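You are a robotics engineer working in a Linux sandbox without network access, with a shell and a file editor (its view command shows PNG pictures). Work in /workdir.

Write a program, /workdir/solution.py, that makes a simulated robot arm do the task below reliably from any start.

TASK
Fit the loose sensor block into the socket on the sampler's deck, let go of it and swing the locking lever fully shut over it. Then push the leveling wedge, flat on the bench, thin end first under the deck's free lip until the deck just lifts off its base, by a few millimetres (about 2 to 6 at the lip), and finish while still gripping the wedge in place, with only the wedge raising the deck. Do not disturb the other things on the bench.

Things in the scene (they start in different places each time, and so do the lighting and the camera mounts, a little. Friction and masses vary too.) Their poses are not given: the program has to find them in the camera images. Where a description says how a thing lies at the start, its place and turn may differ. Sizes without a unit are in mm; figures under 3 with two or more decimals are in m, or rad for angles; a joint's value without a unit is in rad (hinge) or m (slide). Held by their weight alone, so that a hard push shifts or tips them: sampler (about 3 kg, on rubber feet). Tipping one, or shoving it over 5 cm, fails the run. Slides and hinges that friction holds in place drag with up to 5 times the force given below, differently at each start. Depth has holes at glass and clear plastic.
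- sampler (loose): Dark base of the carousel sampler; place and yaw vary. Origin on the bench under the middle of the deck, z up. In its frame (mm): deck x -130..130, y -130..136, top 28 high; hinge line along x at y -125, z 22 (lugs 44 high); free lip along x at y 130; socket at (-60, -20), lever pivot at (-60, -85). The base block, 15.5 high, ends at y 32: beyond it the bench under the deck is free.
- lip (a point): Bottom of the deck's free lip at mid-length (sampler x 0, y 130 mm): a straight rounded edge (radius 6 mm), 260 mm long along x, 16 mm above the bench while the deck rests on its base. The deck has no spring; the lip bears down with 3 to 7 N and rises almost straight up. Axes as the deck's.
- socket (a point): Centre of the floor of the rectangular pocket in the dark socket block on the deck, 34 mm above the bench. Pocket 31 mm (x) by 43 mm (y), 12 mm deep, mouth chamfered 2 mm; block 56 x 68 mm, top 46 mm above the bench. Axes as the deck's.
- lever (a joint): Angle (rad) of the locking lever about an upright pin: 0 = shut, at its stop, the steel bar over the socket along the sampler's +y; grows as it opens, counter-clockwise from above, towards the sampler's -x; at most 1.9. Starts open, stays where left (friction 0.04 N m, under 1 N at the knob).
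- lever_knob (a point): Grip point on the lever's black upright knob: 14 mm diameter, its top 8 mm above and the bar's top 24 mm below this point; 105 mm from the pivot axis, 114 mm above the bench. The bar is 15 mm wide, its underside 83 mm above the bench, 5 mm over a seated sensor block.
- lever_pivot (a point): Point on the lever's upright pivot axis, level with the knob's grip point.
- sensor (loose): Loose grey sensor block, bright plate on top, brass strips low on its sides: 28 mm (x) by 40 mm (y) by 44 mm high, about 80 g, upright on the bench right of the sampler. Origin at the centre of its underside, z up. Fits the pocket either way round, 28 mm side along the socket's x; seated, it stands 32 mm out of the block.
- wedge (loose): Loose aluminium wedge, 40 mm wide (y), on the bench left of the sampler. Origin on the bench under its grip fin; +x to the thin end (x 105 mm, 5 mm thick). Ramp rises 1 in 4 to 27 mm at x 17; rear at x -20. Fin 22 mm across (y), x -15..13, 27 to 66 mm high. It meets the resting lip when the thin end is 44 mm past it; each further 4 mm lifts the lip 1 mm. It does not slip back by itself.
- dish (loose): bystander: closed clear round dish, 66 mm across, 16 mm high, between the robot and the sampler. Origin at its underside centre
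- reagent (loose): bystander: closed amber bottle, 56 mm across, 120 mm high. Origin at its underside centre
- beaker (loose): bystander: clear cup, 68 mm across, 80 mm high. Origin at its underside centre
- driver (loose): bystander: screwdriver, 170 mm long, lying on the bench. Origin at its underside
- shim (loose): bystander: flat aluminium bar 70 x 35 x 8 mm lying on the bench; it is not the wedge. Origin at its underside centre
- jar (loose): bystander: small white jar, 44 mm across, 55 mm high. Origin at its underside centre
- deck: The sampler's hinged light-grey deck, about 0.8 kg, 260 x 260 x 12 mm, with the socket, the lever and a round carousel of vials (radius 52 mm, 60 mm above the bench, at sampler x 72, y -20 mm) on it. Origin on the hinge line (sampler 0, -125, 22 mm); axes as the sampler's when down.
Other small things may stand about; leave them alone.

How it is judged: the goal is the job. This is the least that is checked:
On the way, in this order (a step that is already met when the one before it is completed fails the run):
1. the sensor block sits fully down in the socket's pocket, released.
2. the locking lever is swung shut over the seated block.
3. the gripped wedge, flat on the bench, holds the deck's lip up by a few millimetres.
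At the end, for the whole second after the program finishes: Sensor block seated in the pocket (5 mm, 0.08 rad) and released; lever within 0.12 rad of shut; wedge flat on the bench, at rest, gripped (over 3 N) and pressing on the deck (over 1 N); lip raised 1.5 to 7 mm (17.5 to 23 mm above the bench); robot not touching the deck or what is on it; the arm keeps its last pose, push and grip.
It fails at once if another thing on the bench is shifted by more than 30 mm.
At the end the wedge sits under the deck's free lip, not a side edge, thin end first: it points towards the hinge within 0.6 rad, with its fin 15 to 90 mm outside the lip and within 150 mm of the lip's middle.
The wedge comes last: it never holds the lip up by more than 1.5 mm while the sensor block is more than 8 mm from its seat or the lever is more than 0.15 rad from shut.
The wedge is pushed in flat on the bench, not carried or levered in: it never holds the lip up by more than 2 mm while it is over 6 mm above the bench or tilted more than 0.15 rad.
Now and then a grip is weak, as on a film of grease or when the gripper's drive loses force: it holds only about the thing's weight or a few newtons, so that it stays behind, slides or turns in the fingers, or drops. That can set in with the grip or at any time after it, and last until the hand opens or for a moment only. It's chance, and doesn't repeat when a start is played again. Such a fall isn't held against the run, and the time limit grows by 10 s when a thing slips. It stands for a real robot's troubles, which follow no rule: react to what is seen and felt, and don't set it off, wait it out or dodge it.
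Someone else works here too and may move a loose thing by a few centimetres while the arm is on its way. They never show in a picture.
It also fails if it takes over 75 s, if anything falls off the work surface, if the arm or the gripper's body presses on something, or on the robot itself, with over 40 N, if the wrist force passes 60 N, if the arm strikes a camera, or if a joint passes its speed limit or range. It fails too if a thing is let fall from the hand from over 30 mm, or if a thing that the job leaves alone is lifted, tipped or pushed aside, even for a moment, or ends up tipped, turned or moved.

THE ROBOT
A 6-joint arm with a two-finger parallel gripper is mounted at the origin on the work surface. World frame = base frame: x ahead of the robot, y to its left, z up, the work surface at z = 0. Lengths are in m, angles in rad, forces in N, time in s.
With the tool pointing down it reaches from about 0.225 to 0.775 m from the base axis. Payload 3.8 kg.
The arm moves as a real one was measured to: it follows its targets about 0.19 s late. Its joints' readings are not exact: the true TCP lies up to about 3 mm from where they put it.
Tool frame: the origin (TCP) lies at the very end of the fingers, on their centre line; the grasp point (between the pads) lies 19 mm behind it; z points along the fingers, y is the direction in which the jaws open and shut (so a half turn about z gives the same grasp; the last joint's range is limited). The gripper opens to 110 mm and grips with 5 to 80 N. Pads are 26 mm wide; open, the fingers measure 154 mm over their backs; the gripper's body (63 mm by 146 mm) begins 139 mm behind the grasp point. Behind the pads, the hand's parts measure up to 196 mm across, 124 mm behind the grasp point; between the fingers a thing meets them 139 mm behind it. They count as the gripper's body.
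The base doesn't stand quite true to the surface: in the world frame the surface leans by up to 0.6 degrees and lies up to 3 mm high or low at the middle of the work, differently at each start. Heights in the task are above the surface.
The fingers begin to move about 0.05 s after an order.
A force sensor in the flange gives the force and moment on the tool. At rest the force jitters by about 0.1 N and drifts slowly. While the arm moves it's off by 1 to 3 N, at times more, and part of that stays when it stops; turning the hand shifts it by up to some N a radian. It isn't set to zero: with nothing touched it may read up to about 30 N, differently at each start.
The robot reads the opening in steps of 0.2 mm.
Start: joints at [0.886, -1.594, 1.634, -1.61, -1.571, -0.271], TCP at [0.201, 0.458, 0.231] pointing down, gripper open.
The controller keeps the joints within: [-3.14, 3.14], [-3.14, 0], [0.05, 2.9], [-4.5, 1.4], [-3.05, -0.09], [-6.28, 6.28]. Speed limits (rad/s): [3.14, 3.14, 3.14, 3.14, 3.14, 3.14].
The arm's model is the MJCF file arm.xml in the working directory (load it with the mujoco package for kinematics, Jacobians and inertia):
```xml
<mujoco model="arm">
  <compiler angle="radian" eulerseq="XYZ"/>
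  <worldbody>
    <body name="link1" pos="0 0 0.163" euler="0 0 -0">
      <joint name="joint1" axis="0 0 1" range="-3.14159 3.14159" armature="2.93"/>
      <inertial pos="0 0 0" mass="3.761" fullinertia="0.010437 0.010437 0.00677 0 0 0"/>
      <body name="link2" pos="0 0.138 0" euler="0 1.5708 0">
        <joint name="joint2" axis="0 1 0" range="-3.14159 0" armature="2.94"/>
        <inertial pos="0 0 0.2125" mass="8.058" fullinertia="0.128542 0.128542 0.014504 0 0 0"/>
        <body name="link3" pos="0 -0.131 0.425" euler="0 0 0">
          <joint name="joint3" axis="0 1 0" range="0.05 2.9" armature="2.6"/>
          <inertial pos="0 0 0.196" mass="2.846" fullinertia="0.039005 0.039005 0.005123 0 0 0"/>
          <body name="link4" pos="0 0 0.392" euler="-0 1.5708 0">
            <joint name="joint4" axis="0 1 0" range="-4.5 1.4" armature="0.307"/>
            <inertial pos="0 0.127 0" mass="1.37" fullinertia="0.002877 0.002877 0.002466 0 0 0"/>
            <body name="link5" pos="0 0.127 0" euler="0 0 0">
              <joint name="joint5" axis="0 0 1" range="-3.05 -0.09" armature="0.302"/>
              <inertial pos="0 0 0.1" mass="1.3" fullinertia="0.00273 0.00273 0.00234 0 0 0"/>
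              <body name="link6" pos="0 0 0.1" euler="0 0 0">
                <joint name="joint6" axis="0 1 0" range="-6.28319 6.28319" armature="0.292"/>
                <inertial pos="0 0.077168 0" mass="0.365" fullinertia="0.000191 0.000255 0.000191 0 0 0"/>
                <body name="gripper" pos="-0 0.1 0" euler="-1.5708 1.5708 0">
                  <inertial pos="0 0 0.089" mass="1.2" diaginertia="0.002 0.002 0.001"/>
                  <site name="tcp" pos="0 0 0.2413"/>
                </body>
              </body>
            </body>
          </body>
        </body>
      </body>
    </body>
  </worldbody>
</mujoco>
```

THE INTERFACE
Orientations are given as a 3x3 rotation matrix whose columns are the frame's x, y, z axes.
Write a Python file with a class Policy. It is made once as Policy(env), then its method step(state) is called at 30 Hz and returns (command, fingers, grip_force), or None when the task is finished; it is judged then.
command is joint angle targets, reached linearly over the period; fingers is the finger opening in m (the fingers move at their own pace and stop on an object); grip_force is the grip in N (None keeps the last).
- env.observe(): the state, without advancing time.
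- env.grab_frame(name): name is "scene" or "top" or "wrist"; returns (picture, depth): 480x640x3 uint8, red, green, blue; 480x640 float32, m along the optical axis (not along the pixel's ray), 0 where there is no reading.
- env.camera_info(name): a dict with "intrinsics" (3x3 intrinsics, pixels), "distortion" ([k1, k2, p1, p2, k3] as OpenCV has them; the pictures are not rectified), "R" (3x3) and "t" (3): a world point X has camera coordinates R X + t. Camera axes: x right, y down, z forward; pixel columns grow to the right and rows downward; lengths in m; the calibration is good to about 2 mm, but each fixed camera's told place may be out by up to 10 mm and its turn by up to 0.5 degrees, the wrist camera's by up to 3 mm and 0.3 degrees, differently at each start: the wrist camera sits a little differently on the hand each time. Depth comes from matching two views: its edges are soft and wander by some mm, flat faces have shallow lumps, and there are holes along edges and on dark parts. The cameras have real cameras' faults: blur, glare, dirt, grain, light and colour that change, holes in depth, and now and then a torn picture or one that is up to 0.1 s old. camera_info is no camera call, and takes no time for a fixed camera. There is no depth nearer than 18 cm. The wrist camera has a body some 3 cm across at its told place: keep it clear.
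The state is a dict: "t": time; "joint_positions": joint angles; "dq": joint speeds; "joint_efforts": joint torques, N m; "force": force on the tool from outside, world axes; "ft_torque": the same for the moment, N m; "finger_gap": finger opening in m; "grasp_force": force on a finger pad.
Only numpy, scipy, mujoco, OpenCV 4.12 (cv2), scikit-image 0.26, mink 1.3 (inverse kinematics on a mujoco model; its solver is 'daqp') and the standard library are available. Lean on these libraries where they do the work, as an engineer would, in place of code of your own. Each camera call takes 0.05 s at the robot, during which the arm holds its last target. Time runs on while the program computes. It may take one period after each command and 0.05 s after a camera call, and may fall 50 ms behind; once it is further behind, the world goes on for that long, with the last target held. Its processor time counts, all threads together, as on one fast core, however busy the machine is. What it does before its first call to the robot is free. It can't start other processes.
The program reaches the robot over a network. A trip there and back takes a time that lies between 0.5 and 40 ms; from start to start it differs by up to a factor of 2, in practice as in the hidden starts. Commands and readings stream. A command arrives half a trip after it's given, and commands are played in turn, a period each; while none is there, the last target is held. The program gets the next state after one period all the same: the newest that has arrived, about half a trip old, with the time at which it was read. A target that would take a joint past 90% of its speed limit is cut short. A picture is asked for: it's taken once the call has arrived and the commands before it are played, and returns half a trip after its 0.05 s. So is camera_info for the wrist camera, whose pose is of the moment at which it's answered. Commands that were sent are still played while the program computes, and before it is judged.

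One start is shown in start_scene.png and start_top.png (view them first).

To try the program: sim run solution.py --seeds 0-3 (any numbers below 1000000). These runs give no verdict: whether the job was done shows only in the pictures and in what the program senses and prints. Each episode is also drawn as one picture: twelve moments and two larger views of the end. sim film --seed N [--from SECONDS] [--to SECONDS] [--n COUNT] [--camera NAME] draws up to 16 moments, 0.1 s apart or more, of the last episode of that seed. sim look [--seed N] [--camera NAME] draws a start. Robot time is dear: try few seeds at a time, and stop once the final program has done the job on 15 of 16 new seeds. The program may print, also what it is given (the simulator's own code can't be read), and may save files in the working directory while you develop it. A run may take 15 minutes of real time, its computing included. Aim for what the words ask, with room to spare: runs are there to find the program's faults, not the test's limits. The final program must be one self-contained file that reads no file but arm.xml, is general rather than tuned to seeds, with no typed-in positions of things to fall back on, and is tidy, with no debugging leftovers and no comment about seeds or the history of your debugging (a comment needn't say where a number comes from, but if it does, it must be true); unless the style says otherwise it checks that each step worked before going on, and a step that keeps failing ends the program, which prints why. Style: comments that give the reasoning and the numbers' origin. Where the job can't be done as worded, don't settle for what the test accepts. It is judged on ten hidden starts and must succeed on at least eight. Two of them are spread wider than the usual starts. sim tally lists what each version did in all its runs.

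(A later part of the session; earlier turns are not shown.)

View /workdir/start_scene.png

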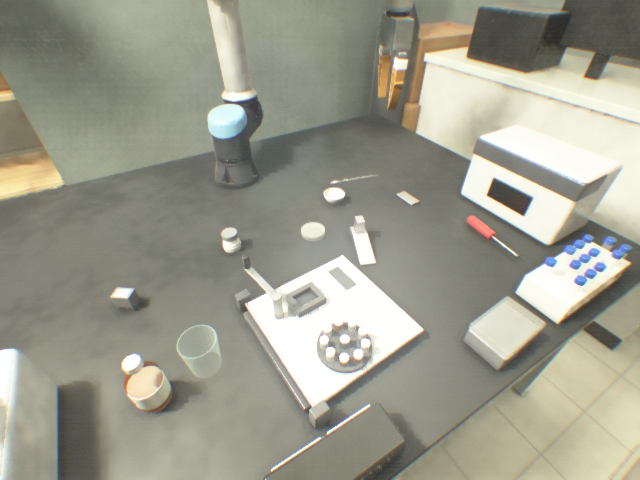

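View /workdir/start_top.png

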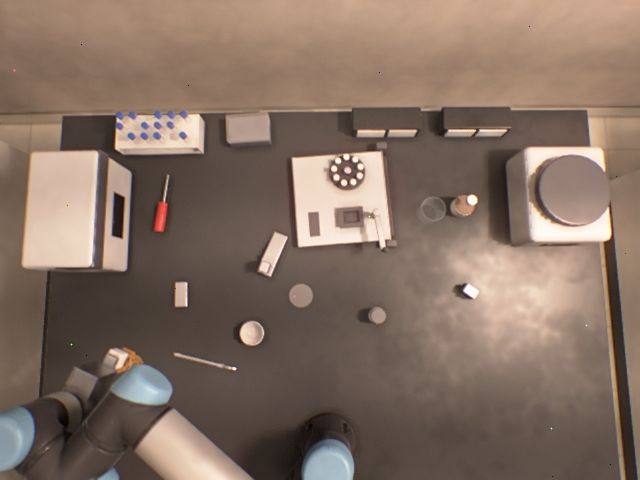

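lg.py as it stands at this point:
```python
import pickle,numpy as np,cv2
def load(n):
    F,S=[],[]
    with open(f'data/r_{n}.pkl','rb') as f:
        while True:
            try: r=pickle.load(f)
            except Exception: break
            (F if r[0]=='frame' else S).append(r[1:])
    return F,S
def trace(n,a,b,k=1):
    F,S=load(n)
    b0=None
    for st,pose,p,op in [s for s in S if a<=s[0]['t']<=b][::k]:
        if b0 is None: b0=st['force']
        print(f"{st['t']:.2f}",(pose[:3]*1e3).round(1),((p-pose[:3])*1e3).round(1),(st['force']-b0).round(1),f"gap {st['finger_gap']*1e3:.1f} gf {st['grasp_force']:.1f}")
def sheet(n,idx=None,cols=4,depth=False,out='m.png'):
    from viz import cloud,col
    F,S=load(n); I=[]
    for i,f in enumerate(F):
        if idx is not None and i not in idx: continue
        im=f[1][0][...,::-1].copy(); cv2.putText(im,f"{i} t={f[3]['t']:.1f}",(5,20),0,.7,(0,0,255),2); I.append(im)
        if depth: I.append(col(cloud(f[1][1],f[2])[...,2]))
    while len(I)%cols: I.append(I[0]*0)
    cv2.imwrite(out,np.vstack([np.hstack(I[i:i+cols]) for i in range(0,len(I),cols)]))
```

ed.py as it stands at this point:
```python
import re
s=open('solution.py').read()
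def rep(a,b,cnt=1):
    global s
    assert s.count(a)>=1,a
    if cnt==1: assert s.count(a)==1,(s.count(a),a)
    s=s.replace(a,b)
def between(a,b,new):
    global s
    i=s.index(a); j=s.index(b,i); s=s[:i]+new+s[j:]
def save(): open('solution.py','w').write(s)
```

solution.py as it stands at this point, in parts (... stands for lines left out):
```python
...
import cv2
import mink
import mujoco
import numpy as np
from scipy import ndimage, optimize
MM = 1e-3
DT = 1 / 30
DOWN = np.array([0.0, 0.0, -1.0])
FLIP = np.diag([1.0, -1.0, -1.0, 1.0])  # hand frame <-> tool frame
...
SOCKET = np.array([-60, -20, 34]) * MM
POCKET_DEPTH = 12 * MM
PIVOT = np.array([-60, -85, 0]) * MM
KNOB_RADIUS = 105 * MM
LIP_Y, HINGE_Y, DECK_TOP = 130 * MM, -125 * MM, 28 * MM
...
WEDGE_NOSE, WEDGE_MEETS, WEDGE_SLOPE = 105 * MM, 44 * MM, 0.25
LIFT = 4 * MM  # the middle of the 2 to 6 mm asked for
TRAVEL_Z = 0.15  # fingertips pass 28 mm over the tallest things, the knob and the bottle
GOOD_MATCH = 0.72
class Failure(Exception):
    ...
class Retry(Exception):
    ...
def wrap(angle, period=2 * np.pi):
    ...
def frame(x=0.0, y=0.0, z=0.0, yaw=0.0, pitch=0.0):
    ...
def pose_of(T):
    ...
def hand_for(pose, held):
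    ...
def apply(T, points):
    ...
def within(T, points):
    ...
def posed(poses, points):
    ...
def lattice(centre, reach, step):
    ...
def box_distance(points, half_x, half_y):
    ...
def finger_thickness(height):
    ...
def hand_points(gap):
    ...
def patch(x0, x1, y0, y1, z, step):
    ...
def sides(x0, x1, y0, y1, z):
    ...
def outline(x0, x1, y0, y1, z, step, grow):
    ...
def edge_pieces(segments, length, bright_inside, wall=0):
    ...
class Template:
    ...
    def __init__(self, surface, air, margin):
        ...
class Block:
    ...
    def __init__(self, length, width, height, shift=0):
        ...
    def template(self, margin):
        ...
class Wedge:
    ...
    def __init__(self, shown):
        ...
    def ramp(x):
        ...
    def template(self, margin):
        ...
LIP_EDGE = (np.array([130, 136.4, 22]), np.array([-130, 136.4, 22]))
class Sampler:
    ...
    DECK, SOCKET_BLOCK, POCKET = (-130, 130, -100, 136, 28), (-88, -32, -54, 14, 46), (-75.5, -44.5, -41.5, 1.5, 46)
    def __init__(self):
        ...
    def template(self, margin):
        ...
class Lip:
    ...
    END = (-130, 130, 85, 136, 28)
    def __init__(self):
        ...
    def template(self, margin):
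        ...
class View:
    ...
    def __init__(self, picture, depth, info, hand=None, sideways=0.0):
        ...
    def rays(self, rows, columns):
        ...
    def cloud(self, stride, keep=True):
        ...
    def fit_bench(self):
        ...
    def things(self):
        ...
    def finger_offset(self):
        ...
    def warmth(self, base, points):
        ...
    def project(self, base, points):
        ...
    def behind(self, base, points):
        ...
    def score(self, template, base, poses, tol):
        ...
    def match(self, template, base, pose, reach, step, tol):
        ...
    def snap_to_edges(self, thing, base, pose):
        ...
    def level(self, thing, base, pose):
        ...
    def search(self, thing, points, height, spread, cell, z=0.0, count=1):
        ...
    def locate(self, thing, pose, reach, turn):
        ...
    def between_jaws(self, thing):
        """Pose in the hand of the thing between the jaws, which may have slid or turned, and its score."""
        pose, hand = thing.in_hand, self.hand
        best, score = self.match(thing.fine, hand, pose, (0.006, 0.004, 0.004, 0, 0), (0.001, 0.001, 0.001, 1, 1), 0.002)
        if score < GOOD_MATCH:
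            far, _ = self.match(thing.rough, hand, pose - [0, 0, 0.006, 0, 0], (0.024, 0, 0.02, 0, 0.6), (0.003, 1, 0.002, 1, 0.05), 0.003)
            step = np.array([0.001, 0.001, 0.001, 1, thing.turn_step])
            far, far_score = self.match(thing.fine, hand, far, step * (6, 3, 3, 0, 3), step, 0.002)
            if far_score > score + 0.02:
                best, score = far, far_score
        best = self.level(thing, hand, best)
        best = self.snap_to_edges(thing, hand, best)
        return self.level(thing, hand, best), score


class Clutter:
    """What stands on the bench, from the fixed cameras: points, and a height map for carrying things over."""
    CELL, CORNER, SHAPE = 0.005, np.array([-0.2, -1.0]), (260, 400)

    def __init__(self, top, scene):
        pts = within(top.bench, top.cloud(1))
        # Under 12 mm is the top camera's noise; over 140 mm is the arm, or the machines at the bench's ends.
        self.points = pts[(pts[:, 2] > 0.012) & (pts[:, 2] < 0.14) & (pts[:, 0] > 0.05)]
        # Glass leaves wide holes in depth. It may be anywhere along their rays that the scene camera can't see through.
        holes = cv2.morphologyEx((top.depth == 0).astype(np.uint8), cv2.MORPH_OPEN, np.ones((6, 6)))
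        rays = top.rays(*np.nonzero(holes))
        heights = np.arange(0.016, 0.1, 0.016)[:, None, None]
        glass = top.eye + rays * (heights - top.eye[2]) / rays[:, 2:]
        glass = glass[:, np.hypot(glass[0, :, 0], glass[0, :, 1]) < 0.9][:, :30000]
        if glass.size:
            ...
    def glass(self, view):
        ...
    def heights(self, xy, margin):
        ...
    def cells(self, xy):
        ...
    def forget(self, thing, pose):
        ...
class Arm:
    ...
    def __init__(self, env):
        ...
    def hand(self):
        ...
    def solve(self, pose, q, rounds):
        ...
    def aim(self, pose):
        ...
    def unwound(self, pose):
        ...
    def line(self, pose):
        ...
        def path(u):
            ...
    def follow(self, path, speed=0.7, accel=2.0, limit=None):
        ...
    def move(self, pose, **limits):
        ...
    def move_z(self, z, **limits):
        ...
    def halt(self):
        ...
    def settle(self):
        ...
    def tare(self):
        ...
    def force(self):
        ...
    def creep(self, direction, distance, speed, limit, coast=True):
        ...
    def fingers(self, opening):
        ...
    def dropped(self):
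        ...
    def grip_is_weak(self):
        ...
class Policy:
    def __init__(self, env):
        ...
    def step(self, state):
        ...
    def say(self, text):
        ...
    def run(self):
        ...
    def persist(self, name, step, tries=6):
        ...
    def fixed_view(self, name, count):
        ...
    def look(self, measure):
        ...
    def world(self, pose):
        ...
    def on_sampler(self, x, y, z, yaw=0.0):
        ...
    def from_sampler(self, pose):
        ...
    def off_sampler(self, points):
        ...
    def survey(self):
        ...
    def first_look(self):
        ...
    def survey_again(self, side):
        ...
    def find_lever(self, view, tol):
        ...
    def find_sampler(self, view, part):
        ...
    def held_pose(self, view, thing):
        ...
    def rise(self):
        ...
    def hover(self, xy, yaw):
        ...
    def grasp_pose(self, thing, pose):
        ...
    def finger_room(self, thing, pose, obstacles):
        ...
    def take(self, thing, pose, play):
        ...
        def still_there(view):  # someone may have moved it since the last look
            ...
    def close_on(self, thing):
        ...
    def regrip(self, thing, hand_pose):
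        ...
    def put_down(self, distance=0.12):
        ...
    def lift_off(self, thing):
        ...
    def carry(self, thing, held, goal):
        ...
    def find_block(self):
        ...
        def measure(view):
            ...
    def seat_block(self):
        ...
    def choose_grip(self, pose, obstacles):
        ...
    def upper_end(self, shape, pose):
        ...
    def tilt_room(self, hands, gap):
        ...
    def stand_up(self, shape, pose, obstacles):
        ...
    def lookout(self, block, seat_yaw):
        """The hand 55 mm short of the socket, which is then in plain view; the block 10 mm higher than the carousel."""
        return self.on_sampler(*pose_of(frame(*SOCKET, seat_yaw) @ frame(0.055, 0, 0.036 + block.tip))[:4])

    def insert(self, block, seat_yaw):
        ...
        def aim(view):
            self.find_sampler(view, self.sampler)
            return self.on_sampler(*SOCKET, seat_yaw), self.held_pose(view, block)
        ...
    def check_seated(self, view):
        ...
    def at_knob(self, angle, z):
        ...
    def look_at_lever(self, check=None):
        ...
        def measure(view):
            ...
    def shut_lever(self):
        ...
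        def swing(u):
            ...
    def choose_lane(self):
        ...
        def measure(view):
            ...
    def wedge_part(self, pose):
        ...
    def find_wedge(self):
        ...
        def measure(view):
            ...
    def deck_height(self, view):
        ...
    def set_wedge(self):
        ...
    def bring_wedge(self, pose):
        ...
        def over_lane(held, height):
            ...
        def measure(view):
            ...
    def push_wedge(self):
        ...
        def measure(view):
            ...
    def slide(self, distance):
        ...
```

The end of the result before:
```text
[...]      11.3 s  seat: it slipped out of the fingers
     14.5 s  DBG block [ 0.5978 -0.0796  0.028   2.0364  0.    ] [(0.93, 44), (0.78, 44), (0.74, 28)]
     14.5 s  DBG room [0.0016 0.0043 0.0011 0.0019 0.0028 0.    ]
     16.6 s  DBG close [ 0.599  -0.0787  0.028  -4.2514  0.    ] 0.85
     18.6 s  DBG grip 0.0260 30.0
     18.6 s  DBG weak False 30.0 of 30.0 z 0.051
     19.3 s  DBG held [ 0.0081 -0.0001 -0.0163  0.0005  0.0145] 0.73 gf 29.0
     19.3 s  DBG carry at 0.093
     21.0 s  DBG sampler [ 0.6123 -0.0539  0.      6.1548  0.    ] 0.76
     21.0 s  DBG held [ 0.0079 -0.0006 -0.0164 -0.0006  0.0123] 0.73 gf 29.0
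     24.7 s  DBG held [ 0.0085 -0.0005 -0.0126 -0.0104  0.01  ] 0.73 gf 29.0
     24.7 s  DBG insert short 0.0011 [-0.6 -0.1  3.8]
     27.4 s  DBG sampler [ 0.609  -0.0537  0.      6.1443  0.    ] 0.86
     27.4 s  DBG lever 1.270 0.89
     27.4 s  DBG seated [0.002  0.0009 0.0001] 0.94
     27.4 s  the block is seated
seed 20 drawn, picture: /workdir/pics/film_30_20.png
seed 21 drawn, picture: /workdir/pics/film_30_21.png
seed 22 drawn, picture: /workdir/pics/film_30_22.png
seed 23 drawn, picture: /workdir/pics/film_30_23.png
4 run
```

```bash
cd /workdir; python -c "
from lg import *
sheet('227534',idx=[2,3,4,5],cols=4,depth=True)"; sim film --seed 22 --from 12 --to 20 --n 8
```

View /workdir/m.png

```text
picture: /workdir/pics/part_0_22.png
```

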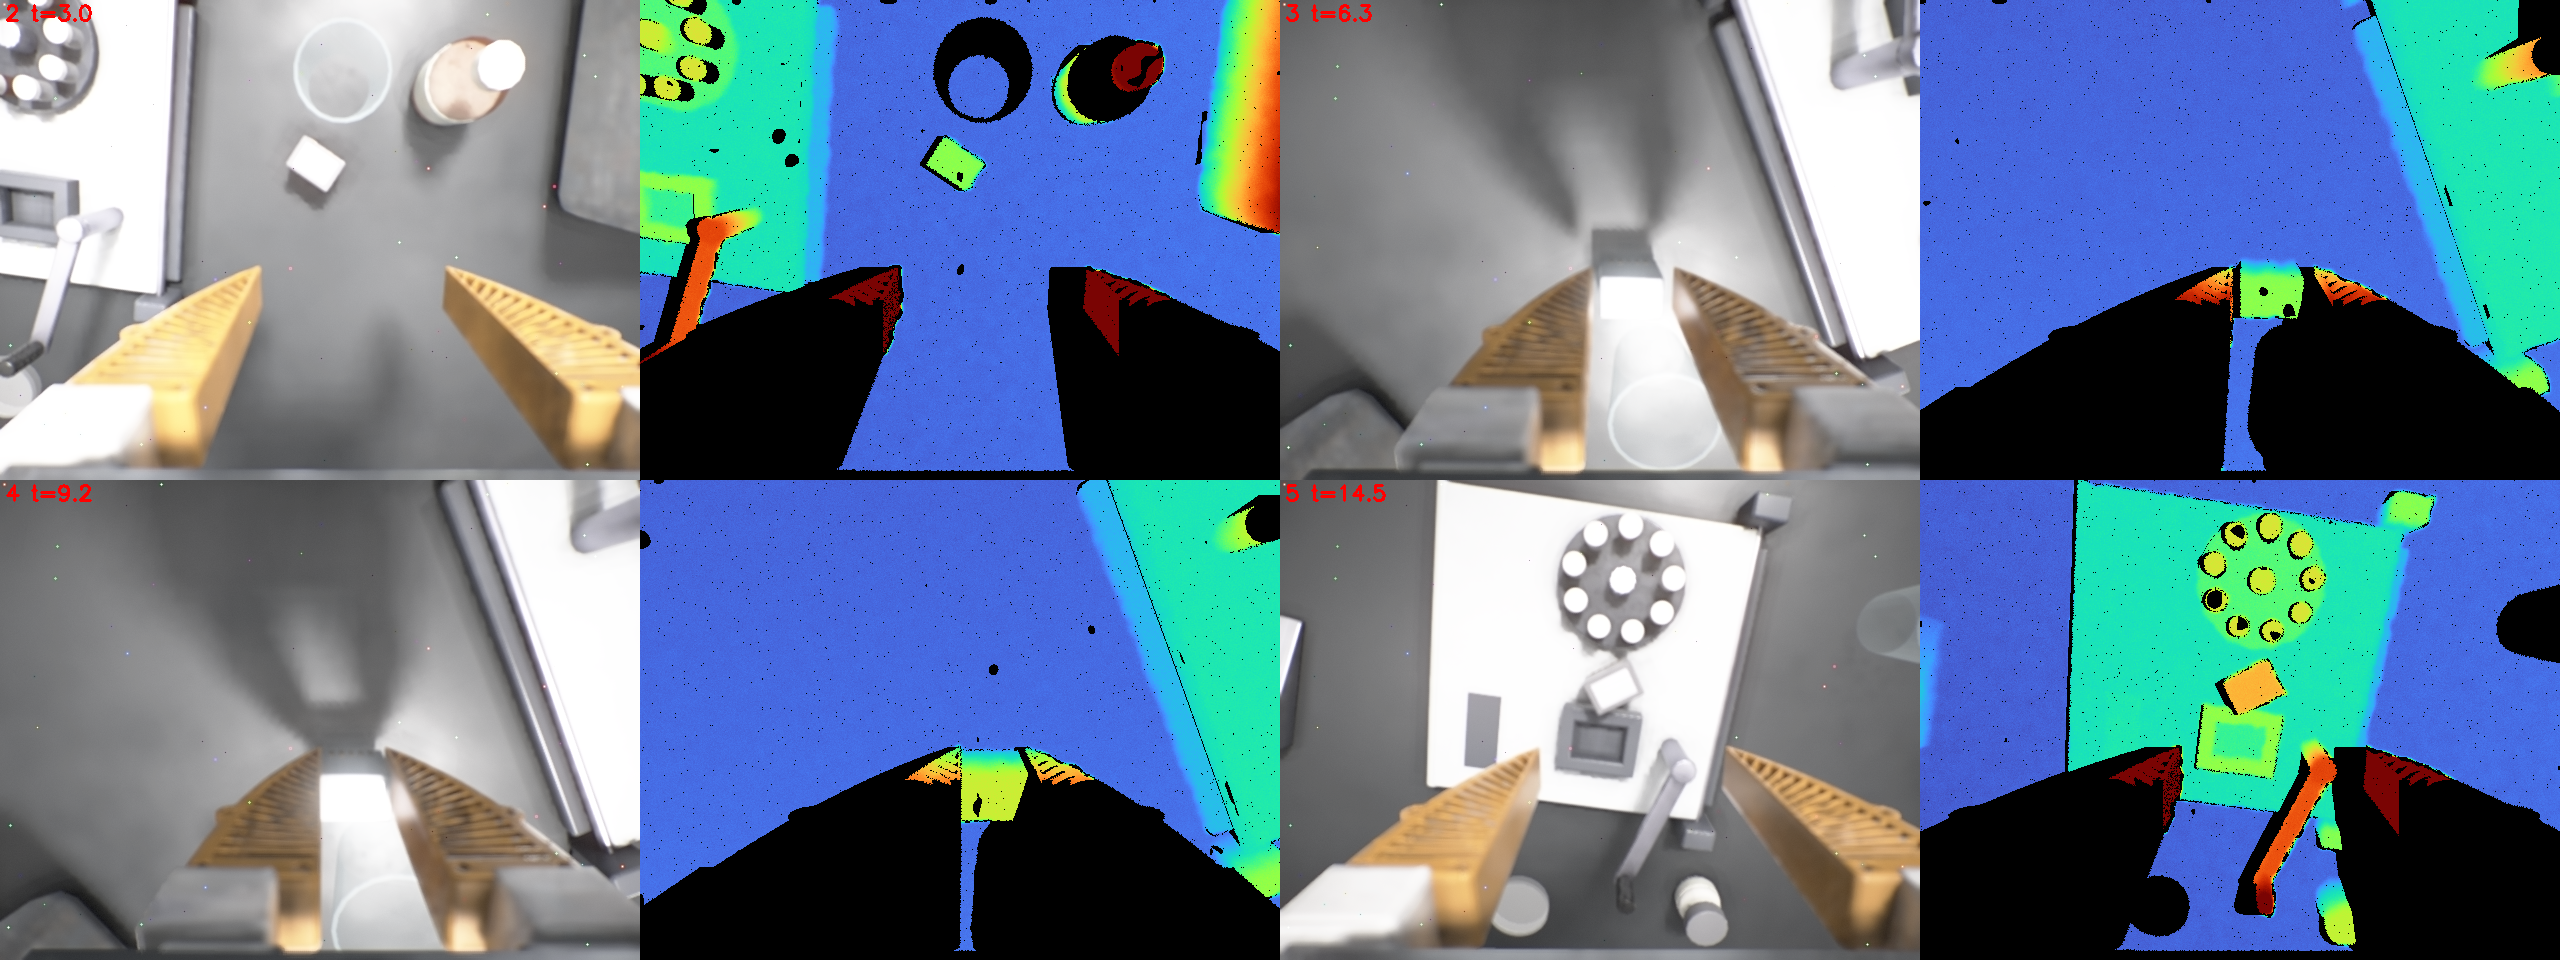

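View /workdir/pics/part_0_22.png

```bash
cd /workdir; cat > e6.py <<'E'
from ed import *
rep("""        return self.level(thing, hand, best), score
""",'''        return self.level(thing, hand, best), score

    def pitch_by_foot(self, block, held):
        """Correct a held block's pitch by where its foot stands out dark against the deck.

        Its top is too short for depth to give the pitch to better than about 0.03 rad, which is 1.3 mm at the foot.
        """
        length, width, _ = block.size
        across = np.arange(-20, 21) / 4  # mm
        # The foot's outline shows 0.7 mm inside the block, as measured in the pictures.
        foot = lattice((0.7 - length / 2, 0, 0), (5, width / 2 - 4, 0), (0.25, 1, 1)).reshape(len(across), -1, 3) * MM
        u, v, _ = self.project(self.hand @ frame(*held), foot)
        fall = -np.gradient(cv2.remap(self.grey, u, v, cv2.INTER_LINEAR).mean(1), across)
        peak = (fall * np.exp(-(across / 4) ** 2)).argmax()
        if fall[peak] < 8 or abs(held[4]) > 0.2:  # lost in a shadow, or hidden under the top
            return held
        return pose_of(frame(*held) @ frame(z=block.top, pitch=-across[peak] * MM / block.top) @ frame(z=-block.top))
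''')
rep("seat_yaw), self.held_pose(view, block)","seat_yaw), view.pitch_by_foot(block, self.held_pose(view, block))")
rep("frame(0.055, 0, 0.036 + block.tip)","frame(0.06 - block.in_hand[0], 0, 0.036 + block.tip)")
rep("The hand 55 mm short of the socket, which is then in plain view; the block 10 mm","The hand with the block 60 mm short of the socket, which is then in plain view, and 10 mm")
save()
E
python e6.py; cat > t13.py <<'E'
from lg import *
from solution import *
np.set_printoptions(suppress=True,precision=2,linewidth=200)
U=Block(40,28,44)
for n in ('165421','512751','608095','791989','395254','073021','488153','691892','629353','380915','633691'):
    F=load(n)[0]; V=[f for f in F if f[0]=='wrist']; mk=lambda f:View(*f[1],f[2],f[4]); v=mk(V[3]); h,_=v.between_jaws(U)
    print(n,h*[1e3,1e3,1e3,100,100],v.pitch_by_foot(U,h)*[1e3,1e3,1e3,100,100])
E
python t13.py
```

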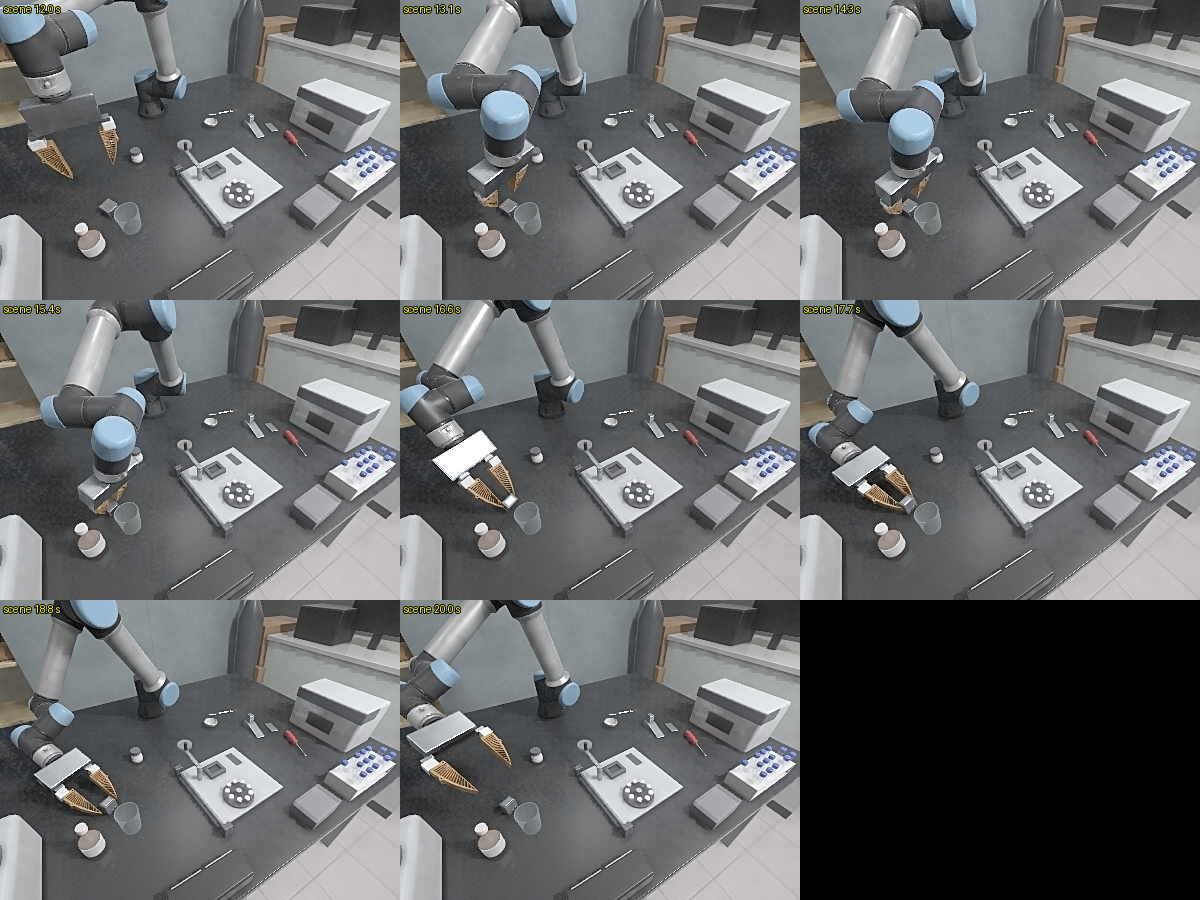

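```text
165421 [ -0.92   0.36 -16.36   3.32   0.82] [ -0.67   0.37 -16.37   3.32   0.25]
512751 [  0.12  -0.73 -16.92   0.66  -1.06] [ -0.13  -0.73 -16.93   0.66  -0.49]
608095 [  0.43  -1.8  -17.13   0.6   -0.98] [  0.43  -1.8  -17.13   0.6   -0.98]
791989 [ -0.27  -0.74 -16.97  -0.57   0.1 ] [ -2.27  -0.73 -16.92  -0.57   4.65]
395254 [  0.03   0.16 -16.41   1.69   0.72] [ -0.47   0.15 -16.41   1.69   1.86]
073021 [ -0.23  -1.95 -17.17   1.64  -0.28] [  0.27  -1.94 -17.16   1.64  -1.42]
488153 [ -0.53  -0.49 -16.18   1.92  -0.4 ] [ -0.53  -0.49 -16.18   1.92  -0.4 ]
691892 [ -0.22   1.18 -16.8   -2.43   0.58] [ -0.22   1.18 -16.8   -2.43   0.58]
629353 [  0.82   0.9  -20.1    1.91  -3.37] [  0.82   0.9  -20.1    1.91  -3.37]
380915 [  5.9   -0.84 -16.24  -7.88  -1.58] [  5.16  -0.79 -16.24  -7.88   0.12]
633691 [ -0.21  -0.31 -16.07   1.14   0.33] [ -0.21  -0.31 -16.07   1.14   0.33]
```

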